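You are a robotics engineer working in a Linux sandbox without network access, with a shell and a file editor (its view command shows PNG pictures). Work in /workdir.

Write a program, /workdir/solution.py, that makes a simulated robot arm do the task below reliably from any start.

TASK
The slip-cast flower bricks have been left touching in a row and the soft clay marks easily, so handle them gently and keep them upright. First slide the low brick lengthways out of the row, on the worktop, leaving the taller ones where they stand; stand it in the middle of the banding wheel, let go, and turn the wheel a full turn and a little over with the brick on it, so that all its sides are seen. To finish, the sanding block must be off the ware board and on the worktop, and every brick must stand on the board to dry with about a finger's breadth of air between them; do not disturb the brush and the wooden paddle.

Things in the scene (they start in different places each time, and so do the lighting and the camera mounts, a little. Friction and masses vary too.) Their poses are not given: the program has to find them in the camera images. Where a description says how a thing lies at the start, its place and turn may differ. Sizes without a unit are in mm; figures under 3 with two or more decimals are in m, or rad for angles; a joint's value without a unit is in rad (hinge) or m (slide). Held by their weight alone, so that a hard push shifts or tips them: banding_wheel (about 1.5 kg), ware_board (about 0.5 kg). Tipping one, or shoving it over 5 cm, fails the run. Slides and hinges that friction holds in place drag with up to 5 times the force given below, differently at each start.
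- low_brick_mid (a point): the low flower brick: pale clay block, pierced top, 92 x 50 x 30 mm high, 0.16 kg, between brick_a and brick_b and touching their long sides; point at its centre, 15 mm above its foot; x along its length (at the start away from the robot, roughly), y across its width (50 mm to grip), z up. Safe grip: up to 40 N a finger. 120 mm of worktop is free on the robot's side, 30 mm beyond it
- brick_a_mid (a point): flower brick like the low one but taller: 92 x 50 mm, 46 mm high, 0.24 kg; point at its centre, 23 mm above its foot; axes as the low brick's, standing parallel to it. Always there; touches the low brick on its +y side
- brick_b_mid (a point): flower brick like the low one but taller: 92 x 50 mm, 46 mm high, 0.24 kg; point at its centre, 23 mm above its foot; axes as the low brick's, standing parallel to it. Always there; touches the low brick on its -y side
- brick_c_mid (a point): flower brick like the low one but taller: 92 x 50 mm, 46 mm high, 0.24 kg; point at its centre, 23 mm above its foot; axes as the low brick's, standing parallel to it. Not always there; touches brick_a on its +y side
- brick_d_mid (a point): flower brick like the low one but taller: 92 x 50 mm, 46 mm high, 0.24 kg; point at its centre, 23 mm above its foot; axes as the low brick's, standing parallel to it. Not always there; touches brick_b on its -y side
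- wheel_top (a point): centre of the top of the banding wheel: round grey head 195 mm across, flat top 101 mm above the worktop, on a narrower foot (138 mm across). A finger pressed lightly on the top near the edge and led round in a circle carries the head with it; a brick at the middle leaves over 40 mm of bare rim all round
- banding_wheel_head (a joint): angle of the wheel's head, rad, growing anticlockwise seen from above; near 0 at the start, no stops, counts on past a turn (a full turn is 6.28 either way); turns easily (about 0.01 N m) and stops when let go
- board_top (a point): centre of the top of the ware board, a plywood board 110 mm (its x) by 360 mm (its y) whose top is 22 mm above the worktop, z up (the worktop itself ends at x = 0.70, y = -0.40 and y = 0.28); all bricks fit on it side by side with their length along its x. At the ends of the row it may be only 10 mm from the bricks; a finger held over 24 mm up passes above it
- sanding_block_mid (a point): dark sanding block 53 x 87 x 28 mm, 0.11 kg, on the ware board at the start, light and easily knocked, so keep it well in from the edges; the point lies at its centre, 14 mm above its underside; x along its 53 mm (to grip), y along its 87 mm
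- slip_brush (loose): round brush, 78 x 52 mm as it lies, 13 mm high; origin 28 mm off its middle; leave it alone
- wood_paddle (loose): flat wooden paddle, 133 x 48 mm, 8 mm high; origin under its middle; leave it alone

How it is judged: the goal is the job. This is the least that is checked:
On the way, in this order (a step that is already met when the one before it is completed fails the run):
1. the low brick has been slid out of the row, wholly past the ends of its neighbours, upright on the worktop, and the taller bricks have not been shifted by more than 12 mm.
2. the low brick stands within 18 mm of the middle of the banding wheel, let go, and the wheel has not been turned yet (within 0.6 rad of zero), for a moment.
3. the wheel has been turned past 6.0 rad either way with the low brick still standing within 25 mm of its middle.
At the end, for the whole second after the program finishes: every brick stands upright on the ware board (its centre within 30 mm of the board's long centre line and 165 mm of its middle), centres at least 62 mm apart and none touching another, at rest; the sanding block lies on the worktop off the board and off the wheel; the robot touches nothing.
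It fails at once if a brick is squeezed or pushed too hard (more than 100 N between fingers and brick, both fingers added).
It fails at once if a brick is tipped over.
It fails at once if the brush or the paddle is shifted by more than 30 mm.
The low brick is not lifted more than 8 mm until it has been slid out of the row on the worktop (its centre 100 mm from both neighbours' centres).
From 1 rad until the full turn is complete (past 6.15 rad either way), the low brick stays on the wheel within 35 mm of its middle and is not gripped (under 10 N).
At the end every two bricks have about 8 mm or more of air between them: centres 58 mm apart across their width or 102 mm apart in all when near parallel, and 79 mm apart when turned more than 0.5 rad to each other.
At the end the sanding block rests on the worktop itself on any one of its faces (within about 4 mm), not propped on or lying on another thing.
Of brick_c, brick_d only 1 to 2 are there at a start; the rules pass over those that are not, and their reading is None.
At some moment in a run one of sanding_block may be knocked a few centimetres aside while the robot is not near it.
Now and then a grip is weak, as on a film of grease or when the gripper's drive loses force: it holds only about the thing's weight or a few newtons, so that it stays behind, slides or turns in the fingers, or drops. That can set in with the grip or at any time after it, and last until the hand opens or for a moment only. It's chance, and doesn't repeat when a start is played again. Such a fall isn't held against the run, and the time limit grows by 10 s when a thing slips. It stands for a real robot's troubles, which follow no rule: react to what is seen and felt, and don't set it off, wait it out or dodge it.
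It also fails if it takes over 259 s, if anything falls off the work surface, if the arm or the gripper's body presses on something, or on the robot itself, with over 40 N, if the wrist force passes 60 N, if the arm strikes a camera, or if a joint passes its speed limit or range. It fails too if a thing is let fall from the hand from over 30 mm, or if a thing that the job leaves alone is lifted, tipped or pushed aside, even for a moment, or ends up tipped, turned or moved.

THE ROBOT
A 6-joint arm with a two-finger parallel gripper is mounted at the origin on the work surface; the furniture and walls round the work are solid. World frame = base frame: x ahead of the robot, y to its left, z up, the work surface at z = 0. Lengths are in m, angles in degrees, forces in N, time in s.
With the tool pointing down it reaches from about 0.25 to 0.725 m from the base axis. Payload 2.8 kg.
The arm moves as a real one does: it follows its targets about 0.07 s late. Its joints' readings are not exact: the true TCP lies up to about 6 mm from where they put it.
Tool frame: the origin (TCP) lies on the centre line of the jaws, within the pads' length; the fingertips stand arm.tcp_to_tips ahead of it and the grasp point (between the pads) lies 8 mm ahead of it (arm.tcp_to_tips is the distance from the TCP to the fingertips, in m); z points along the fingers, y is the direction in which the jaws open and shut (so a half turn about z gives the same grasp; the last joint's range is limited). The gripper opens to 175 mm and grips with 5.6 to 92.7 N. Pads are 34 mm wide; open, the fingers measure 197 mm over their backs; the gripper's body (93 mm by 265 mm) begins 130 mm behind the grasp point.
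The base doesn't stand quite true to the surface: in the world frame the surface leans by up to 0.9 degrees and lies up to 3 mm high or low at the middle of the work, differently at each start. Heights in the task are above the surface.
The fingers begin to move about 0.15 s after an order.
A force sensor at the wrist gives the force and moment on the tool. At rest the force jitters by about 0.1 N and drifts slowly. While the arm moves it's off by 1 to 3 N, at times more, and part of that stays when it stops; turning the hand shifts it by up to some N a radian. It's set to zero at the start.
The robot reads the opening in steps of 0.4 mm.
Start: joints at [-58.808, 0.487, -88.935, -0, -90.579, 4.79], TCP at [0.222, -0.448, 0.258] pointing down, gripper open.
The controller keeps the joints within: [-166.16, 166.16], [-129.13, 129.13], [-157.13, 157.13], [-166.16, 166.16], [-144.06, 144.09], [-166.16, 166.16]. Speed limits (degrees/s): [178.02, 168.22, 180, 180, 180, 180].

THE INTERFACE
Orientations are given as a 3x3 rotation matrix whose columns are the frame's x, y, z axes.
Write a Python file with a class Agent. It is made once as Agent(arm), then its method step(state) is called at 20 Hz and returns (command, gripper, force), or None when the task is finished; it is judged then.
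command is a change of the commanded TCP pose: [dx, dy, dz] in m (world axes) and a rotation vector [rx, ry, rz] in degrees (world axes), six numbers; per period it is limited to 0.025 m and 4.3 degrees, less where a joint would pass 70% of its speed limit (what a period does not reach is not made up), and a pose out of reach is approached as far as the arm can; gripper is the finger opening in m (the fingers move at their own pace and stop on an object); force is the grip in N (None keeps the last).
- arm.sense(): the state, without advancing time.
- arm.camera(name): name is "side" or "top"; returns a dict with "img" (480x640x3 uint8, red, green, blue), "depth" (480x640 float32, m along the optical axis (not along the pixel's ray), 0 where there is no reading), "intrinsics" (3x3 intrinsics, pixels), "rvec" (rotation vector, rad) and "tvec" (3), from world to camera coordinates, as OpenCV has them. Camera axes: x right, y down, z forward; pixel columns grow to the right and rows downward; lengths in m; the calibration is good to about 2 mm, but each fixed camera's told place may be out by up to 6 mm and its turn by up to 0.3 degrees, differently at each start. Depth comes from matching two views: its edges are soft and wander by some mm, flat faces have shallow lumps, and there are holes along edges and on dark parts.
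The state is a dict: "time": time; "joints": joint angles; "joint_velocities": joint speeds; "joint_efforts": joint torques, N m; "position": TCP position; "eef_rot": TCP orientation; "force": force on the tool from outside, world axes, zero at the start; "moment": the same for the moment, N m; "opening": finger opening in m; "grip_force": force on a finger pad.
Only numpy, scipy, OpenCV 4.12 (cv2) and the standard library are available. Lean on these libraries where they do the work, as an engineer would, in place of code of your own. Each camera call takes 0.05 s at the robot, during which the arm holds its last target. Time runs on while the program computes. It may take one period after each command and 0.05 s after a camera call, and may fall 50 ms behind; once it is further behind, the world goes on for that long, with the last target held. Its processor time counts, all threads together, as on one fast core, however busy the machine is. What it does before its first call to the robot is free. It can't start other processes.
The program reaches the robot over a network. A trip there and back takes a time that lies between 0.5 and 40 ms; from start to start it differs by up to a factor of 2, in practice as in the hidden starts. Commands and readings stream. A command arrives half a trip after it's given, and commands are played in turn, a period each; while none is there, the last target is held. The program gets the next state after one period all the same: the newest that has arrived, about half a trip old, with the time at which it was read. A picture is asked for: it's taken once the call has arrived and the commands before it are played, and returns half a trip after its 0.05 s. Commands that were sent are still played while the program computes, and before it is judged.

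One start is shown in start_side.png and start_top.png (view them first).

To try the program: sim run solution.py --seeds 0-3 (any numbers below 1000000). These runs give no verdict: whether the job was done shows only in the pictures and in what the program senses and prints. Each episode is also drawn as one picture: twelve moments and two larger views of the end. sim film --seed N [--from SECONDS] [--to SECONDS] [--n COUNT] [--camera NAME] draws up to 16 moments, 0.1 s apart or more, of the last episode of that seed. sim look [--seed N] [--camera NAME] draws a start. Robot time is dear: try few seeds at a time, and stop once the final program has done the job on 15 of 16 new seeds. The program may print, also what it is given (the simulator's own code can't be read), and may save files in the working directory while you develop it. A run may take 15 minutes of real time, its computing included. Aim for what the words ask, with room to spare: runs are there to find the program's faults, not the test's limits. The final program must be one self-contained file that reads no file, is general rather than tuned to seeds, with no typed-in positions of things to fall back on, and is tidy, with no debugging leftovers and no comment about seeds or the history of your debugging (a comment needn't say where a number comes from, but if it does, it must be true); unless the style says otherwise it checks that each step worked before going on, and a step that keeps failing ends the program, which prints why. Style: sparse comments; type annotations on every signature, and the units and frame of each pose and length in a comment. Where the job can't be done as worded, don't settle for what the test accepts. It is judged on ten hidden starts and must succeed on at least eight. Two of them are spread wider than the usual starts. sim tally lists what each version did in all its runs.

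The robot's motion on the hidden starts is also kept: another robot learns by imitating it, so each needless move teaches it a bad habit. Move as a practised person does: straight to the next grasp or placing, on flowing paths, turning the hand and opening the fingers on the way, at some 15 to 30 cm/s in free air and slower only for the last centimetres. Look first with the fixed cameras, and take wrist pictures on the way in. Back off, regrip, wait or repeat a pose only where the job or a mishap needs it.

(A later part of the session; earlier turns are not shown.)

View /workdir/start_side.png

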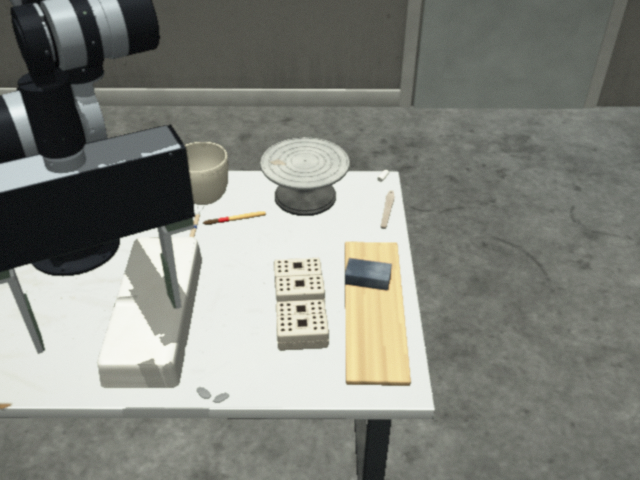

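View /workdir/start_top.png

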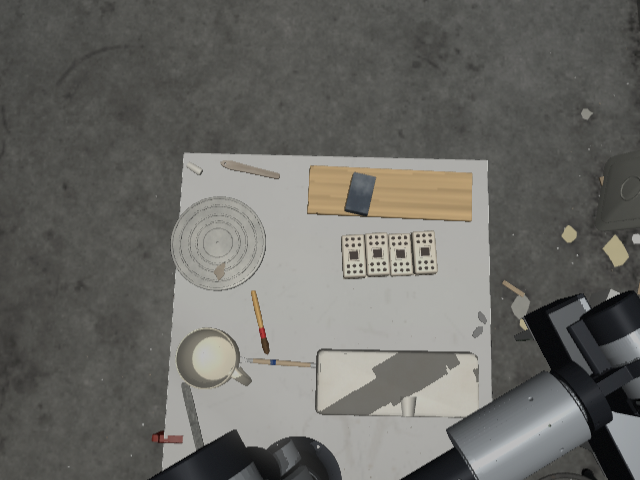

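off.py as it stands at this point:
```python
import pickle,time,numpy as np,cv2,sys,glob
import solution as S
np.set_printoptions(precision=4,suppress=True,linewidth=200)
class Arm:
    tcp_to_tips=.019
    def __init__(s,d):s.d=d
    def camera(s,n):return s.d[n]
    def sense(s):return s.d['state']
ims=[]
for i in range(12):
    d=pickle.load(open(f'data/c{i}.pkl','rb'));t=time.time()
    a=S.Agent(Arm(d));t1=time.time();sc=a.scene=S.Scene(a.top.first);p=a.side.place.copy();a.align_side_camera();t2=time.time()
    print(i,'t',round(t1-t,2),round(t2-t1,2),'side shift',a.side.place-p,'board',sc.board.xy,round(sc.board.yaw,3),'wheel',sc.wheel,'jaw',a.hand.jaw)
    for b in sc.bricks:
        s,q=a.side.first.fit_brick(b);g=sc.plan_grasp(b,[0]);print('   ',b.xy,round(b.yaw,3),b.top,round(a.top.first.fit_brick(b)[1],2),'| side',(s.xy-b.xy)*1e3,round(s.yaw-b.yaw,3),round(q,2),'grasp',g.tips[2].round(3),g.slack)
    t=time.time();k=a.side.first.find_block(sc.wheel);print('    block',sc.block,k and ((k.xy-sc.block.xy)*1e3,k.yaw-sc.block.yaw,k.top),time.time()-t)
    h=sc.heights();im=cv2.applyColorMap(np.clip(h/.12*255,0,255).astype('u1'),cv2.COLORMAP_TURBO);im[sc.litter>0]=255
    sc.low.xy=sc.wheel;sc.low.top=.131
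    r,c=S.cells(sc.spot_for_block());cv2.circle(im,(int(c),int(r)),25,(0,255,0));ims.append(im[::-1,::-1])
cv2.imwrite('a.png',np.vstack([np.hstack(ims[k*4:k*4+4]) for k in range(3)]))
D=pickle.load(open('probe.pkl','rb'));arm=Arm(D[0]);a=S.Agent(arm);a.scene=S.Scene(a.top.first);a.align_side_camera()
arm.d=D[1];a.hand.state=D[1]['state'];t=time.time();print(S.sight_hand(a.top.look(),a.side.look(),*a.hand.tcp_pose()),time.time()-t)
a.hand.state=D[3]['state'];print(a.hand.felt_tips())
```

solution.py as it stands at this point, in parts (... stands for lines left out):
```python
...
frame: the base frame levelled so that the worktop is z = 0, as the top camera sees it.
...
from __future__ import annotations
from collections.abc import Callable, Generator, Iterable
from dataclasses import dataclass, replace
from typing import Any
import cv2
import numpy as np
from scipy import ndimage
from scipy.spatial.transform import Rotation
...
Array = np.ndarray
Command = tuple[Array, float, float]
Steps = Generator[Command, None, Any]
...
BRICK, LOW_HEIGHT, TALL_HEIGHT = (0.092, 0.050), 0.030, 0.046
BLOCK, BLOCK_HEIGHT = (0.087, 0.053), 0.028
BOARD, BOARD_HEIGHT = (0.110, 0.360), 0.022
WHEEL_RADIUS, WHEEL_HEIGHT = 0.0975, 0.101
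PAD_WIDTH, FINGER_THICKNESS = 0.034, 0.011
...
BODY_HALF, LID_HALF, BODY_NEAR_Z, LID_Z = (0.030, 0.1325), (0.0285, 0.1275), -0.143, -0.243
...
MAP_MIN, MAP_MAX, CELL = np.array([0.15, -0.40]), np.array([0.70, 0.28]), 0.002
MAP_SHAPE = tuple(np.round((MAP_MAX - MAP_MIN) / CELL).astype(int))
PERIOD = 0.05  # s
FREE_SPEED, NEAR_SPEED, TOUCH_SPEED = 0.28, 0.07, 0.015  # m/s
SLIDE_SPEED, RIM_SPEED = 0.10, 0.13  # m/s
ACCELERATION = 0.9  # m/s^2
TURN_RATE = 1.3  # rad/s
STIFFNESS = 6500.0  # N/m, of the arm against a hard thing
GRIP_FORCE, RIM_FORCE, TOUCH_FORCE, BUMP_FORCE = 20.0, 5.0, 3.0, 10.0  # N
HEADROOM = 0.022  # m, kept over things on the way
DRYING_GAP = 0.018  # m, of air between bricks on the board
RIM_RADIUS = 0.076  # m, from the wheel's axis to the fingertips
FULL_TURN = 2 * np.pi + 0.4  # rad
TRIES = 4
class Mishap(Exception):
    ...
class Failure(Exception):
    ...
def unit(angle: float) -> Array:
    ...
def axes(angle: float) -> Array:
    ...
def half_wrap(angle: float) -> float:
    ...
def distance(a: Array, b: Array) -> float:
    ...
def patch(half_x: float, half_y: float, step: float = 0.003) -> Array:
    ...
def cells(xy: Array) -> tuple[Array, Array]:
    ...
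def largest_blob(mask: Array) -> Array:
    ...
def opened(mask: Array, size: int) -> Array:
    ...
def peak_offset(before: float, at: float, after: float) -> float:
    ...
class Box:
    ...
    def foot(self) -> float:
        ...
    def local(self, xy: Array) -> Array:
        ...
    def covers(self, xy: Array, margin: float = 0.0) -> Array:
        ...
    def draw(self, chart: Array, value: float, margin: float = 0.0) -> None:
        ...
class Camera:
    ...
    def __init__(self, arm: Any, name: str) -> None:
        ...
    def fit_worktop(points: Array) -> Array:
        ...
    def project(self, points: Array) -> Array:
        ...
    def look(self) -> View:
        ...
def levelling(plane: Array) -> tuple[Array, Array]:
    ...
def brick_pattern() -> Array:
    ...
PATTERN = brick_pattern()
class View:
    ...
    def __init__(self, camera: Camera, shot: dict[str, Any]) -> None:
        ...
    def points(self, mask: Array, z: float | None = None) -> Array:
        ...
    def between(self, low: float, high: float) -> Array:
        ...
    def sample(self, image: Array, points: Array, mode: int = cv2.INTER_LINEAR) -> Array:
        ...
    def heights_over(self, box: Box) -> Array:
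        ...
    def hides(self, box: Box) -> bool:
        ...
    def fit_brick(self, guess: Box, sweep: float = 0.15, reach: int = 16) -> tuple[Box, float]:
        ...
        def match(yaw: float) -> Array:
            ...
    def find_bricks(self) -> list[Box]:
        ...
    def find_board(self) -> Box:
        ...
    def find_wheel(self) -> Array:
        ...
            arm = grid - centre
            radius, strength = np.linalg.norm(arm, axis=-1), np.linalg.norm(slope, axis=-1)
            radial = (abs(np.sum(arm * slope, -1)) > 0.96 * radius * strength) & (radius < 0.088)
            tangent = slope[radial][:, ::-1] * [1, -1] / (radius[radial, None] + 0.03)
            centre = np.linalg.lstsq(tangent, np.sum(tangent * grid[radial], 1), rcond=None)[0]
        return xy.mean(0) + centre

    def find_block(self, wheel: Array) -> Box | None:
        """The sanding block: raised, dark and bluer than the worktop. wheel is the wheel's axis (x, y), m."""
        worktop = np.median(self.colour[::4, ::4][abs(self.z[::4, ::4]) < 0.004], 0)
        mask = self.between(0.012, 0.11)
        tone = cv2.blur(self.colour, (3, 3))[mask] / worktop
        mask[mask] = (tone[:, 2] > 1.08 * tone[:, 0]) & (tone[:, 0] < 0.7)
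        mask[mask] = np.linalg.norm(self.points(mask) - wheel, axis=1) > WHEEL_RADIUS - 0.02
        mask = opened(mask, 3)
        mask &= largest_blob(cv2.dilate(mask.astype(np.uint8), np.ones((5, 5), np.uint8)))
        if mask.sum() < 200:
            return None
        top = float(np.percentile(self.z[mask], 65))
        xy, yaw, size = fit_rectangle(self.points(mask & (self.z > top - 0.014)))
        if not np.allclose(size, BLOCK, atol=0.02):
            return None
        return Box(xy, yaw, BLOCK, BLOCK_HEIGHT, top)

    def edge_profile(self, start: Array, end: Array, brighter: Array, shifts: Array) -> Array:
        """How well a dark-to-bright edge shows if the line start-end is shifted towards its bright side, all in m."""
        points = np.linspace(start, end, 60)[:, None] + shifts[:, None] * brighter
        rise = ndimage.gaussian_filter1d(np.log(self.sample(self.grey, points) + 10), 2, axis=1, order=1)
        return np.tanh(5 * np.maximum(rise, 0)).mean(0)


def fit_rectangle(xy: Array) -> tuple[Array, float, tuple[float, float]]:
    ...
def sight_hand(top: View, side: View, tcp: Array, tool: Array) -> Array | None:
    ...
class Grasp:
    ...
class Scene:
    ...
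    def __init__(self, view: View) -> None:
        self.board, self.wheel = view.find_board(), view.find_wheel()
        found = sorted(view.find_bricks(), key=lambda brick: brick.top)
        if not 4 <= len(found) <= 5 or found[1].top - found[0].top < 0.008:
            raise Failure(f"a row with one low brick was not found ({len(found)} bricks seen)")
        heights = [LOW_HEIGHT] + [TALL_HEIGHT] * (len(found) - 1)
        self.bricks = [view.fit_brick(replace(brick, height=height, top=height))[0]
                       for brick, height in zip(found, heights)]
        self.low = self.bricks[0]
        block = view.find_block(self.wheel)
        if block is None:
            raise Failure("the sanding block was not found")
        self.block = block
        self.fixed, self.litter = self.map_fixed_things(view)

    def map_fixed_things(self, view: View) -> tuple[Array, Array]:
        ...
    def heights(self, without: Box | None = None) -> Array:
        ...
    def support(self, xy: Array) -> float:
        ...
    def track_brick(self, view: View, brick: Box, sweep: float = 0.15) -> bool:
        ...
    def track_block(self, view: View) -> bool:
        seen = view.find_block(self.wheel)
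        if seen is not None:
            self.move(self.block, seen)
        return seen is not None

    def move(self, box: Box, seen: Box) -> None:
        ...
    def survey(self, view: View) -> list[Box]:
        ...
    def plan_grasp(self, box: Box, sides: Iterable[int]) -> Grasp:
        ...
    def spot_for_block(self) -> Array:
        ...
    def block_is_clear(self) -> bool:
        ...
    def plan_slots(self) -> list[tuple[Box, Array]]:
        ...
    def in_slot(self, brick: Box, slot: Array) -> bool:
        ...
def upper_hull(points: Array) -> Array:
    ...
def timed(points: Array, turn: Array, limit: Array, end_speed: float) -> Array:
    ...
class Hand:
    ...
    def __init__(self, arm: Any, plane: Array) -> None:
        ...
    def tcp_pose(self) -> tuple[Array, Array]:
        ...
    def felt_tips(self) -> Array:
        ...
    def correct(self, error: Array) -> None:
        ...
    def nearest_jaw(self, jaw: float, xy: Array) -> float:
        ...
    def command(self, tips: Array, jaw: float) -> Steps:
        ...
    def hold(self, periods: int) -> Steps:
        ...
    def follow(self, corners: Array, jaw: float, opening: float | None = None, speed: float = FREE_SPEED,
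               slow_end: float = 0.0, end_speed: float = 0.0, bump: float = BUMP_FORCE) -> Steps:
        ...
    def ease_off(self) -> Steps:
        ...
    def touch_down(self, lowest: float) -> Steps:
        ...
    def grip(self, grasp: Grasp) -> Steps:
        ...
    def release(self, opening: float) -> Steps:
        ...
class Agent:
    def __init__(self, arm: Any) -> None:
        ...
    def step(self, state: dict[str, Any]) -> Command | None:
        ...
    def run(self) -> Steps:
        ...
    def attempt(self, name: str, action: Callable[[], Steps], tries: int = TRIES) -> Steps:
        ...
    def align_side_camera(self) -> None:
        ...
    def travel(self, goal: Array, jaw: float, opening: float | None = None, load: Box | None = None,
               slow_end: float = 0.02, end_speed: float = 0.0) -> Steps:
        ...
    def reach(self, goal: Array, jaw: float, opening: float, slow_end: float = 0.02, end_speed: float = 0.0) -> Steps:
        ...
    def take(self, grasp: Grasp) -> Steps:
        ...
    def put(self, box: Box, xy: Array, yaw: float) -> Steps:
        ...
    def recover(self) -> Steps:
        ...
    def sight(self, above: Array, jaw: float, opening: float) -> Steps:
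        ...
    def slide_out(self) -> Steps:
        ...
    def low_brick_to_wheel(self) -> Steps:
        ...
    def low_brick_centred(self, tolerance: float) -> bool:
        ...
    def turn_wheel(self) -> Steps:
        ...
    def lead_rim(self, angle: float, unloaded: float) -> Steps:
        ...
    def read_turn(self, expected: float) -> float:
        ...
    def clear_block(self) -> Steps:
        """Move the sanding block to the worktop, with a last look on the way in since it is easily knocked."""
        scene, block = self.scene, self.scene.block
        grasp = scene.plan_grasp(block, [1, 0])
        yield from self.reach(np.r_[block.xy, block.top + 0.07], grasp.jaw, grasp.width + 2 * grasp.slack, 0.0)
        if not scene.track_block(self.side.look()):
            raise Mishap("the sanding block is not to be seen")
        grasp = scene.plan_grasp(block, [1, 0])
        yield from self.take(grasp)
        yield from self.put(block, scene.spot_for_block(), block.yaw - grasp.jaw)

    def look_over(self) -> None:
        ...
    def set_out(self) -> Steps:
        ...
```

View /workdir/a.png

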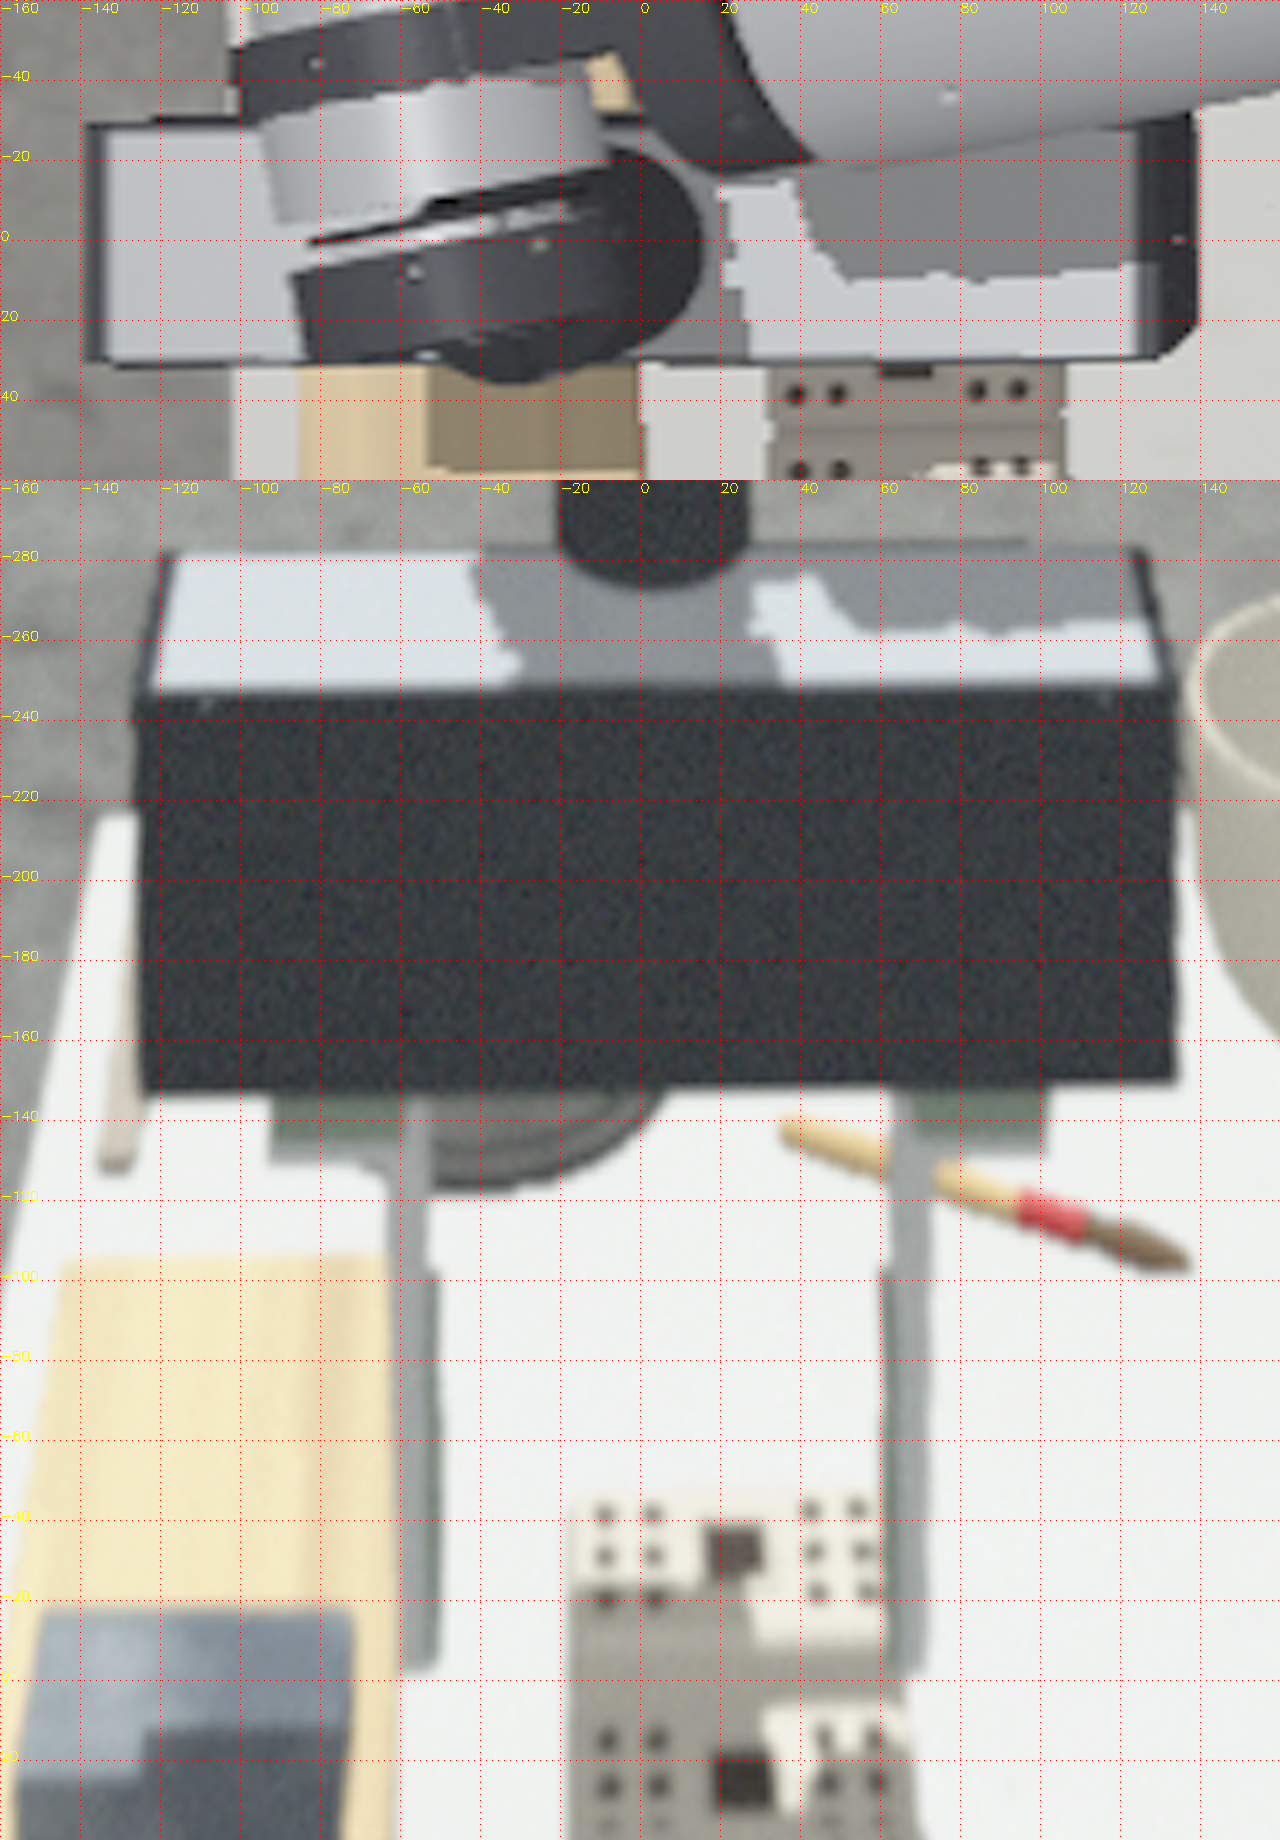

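```bash
cd /workdir; cat > t.py <<'E'
exec(open('off.py').read().split('ims=[]')[0])
for i in range(12):
    d=pickle.load(open(f'data/c{i}.pkl','rb'));a=S.Agent(Arm(d));bd=a.top.first.find_board()
    for v in(a.top.first,a.side.first):
        w=np.median(v.colour[::4, ::4][abs(v.z[::4, ::4]) < 0.004], 0)
        m=v.between(.044,.06);m[m]=bd.covers(v.points(m));m=cv2.erode(m.astype('u1'),np.ones((3,3)))>0
        t=cv2.blur(v.colour,(3,3))[m]/w
        print(i,w,np.percentile(t[:,2]/t[:,0],[5,25,50,95]).round(2),np.percentile(t[:,0],[5,50,95]).round(2),end=' | ')
        m=v.between(.04,.06);m[m]=~bd.covers(v.points(m),.01)&(v.points(m)[:,0]>.35)&(v.points(m)[:,1]<0.02);t=cv2.blur(v.colour,(3,3))[m]/w
        print('brick',np.percentile(t[:,2]/t[:,0],[50,95]).round(2))
E
python3 t.py
```

```text
0 [162. 162. 157.] [1.13 1.15 1.21 1.25] [0.38 0.42 0.58] | brick [0.89 0.9 ]
0 [227. 230. 227.] [1.15 1.18 1.24 1.28] [0.34 0.39 0.57] | brick [0.9  0.91]
1 [160. 157. 148.] [1.14 1.16 1.23 1.26] [0.36 0.41 0.58] | brick [0.9  0.91]
1 [229. 229. 221.] [1.12 1.14 1.2  1.26] [0.34 0.42 0.59] | brick [0.88 0.91]
2 [165. 164. 157.] [1.13 1.15 1.19 1.26] [0.36 0.44 0.57] | brick [0.89 0.9 ]
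2 [234. 237. 234.] [1.14 1.17 1.23 1.29] [0.35 0.42 0.59] | brick [0.94 0.97]
3 [163. 162. 160.] [1.13 1.15 1.21 1.25] [0.38 0.42 0.57] | brick [0.9  0.91]
3 [228. 230. 226.] [1.12 1.15 1.21 1.27] [0.35 0.43 0.6 ] | brick [0.89 0.91]
4 [165. 164. 160.] [1.13 1.15 1.19 1.25] [0.44 0.53 0.7 ] | brick [0.97 1.01]
4 [215. 217. 209.] [1.07 1.12 1.14 1.17] [0.42 0.51 0.67] | brick [0.9  0.92]
5 [161. 160. 157.] [1.09 1.11 1.16 1.21] [0.44 0.53 0.7 ] | brick [0.99 1.03]
5 [235. 236. 233.] [1.08 1.1  1.17 1.22] [0.41 0.49 0.69] | brick [0.89 0.93]
6 [142. 138. 134.] [1.15 1.16 1.17 1.19] [0.49 0.55 0.69] | brick [1.   1.02]
6 [225. 224. 220.] [1.19 1.22 1.3  1.37] [0.35 0.44 0.61] | brick [0.94 0.96]
7 [143. 140. 135.] [1.17 1.19 1.25 1.31] [0.38 0.45 0.62] | brick [0.94 0.98]
7 [240. 242. 238.] [1.08 1.09 1.11 1.15] [0.48 0.52 0.69] | brick [0.93 0.96]
8 [165. 166. 165.] [1.03 1.05 1.09 1.15] [0.45 0.55 0.71] | brick [0.92 0.98]
8 [230. 233. 230.] [1.01 1.03 1.04 1.07] [0.47 0.56 0.68] | brick [0.86 0.9 ]
9 [160. 157. 150.] [1.17 1.19 1.24 1.29] [0.39 0.46 0.59] | brick [0.99 1.02]
9 [234. 235. 230.] [1.09 1.11 1.12 1.15] [0.41 0.54 0.66] | brick [0.91 0.94]
10 [175. 172. 167.] [1.12 1.14 1.17 1.22] [0.39 0.47 0.58] | brick [0.9  0.91]
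10 [228. 228. 218.] [1.06 1.08 1.08 1.1 ] [0.46 0.5  0.62] | brick [0.91 0.93]
11 [157. 156. 152.] [1.13 1.15 1.18 1.26] [0.35 0.47 0.59] | brick [0.89 0.9 ]
11 [228. 230. 226.] [1.06 1.09 1.09 1.11] [0.44 0.48 0.64] | brick [0.9  0.91]
```

```bash
cd /workdir; python3 - <<'E'
s=open('solution.py').read()
a=s.index("    def find_block(");b=s.index("    def edge_profile")
s=s[:a]+'''    def find_block(self, known: Array, hint: Array) -> Box | None:
        """The dark, cold-coloured block that stands out of the map of known heights nearest to hint (x, y), all in m."""
        tone = self.colour / np.median(self.colour[::4, ::4][abs(self.z[::4, ::4]) < 0.004], 0).astype(np.float32)
        tone = cv2.blur(tone, (3, 3))
        dark = (tone[..., 0] < 0.76) & (tone[..., 2] > 0.93 * tone[..., 0])
        mask = self.between(0.012, 0.11) & dark
        mask[mask] = self.z[mask] > known[cells(self.points(mask))] + 0.010
        count, labels, stats, _ = cv2.connectedComponentsWithStats(opened(mask, 3).astype(np.uint8))
        found = []
        for label in 1 + np.flatnonzero(stats[1:, cv2.CC_STAT_AREA] > 200):
            blob = labels == label
            top = float(np.percentile(self.z[blob], 65))
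            grid = np.stack(np.mgrid[-80:81, -80:81], -1) * 0.001 + np.median(self.points(blob), 0)
            outline = (dark & (cv2.dilate(blob.astype(np.uint8), np.ones((9, 9), np.uint8)) > 0)).astype(np.float32)
            # The footprint is what lies within the outline both at the top and low down.
            upper, lower = (self.sample(outline, np.dstack([grid, np.full(grid.shape[:2], z)])) > 0.5
                            for z in (top, top - 0.8 * BLOCK_HEIGHT))
            footprint = largest_blob(opened(upper & lower, 15))
            if footprint.sum() > 0.6e6 * BLOCK[0] * BLOCK[1]:
                xy, yaw, size = fit_rectangle(grid[footprint])
                if np.allclose(size, BLOCK, atol=0.018):
                    found.append(Box(xy, yaw, BLOCK, BLOCK_HEIGHT, top))
        return min(found, key=lambda block: distance(block.xy, hint), default=None)

'''+s[b:]
s=s.replace('''        block = view.find_block(self.wheel)
        if block is None:''','''        known = np.zeros(MAP_SHAPE, np.float32)
        for box in (self.board, *self.bricks):
            box.draw(known, box.top)
        block = view.find_block(known, self.board.xy)
        if block is None:''')
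s=s.replace('''        seen = view.find_block(self.wheel)
''','''        known = cv2.dilate(self.heights(without=self.block), np.ones((5, 5), np.uint8))
        seen = view.find_block(known, self.block.xy)
''')
s=s.replace("block.top + 0.07]","block.top + 0.08]")
open('solution.py','w').write(s)
s=open('off.py').read()
s=s.replace("k=a.side.first.find_block(sc.wheel)","k=a.side.first.find_block(sc.heights(sc.block),sc.block.xy)").replace("sc.block,k and","sc.block.xy,sc.block.yaw,k and").replace("print('   ',b.xy","0 and print('   ',b.xy")
open('off.py','w').write(s)
E
python3 off.py
```

View /workdir/a.png

```text
0 t 0.31 0.59 side shift [ 0.0057 -0.0044  0.    ] board [ 0.6209 -0.1309] -0.03 wheel [0.556  0.1635] jaw 0.4608044942702629
    block [ 0.6194 -0.1322] 0.0 (array([1.9572, 1.2079]), np.float64(0.0), 0.0475778691470623) 0.028367996215820312
1 t 0.08 0.86 side shift [-0.0063  0.0095  0.    ] board [ 0.6174 -0.1581] -0.016 wheel [0.4845 0.1188] jaw 0.46079293984301495
    block [ 0.6166 -0.1534] 0.0 (array([ 0.7289, -1.1509]), np.float64(0.0), 0.04865211993455887) 0.13343143463134766
2 t 0.31 0.55 side shift [ 0.0008 -0.0026  0.    ] board [ 0.6409 -0.1522] -0.03 wheel [0.5331 0.1608] jaw 0.46080148660749176
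    block [ 0.6265 -0.2346] -0.045423141868500494 (array([-0.4371, -2.4297]), np.float64(0.045423141868500494), 0.05078429356217384) 0.0403897762298584
3 t 0.09 0.65 side shift [-0.0029 -0.0049  0.    ] board [ 0.6398 -0.1509] -0.034 wheel [0.5207 0.1143] jaw 0.4608057081723821
    block [ 0.6328 -0.258 ] -0.3769091995956444 (array([-0.7372, -2.2742]), np.float64(-0.0035971316843701473), 0.04937606304883957) 0.02594590187072754
4 t 0.12 0.59 side shift [-0.0036  0.0027  0.    ] board [ 0.6298 -0.1464] -0.043 wheel [0.5584 0.1425] jaw 0.4607940021181151
    block [ 0.6178 -0.1403] 0.20632389472479273 (array([-1.843 , -0.4543]), np.float64(-0.008928330778274818), 0.050003476440906525) 0.059393882751464844
5 t 0.14 0.48 side shift [ 0.0015 -0.0009  0.    ] board [ 0.6223 -0.155 ] -0.048 wheel [0.5564 0.1455] jaw 0.4608019435119149
    block [ 0.6069 -0.1044] -0.10487688162397468 (array([ 3.8596, -0.8211]), np.float64(0.005208210985813366), 0.048821914941072464) 0.01935100555419922
6 t 0.19 0.48 side shift [-0.0042 -0.0065  0.    ] board [ 0.6301 -0.1793] -0.028 wheel [0.499  0.0951] jaw 0.46079631331033105
    block [ 0.6299 -0.1671] 0.04758310283179856 (array([ 0.4976, -2.5184]), np.float64(-0.02758576742390817), 0.050118304789066315) 0.05072379112243652
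7 t 0.15 0.73 side shift [0.0055 0.0001 0.    ] board [ 0.628  -0.1259] 0.013 wheel [0.4688 0.1397] jaw 0.46079919188367774
    block [ 0.6242 -0.2136] 0.26916747236328753 None 0.034983158111572266
8 t 0.15 0.87 side shift [-0.0019  0.005   0.    ] board [ 0.6286 -0.1015] -0.0 wheel [0.4526 0.1447] jaw 0.4607974288207378
    block [ 0.6173 -0.1855] -0.16514874446632088 (array([-0.8878, -0.2428]), np.float64(-0.003448260979434181), 0.048849523067474365) 0.034661293029785156
9 t 0.1 0.79 side shift [ 0.0115 -0.0007  0.    ] board [ 0.6429 -0.1249] 0.043 wheel [0.501  0.1397] jaw 0.46078895747236803
    block [ 0.6287 -0.1571] 0.0 (array([0.8923, 0.0965]), np.float64(0.0), 0.0489787682890892) 0.03411459922790527
10 t 0.13 0.73 side shift [ 0.0031 -0.0068  0.    ] board [ 0.6109 -0.1542] 0.033 wheel [0.5111 0.1613] jaw 0.46079476115833945
    block [ 0.6097 -0.237 ] 0.23554499702201004 (array([ 0.1486, -0.6356]), np.float64(-0.00631307329830344), 0.04905612766742706) 0.036424875259399414
11 t 0.13 0.62 side shift [-0.0081 -0.0012  0.    ] board [ 0.6303 -0.142 ] 0.017 wheel [0.5431 0.1735] jaw 0.4607972692724986
    block [ 0.6139 -0.1149] -0.34877103846619395 (array([-0.3451, -1.6986]), np.float64(0.01313244680934389), 0.04867437481880188) 0.057207584381103516
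[ 0.0015 -0.0003  0.0024] 0.030437946319580078
[0.555  0.2358 0.097 ]
```

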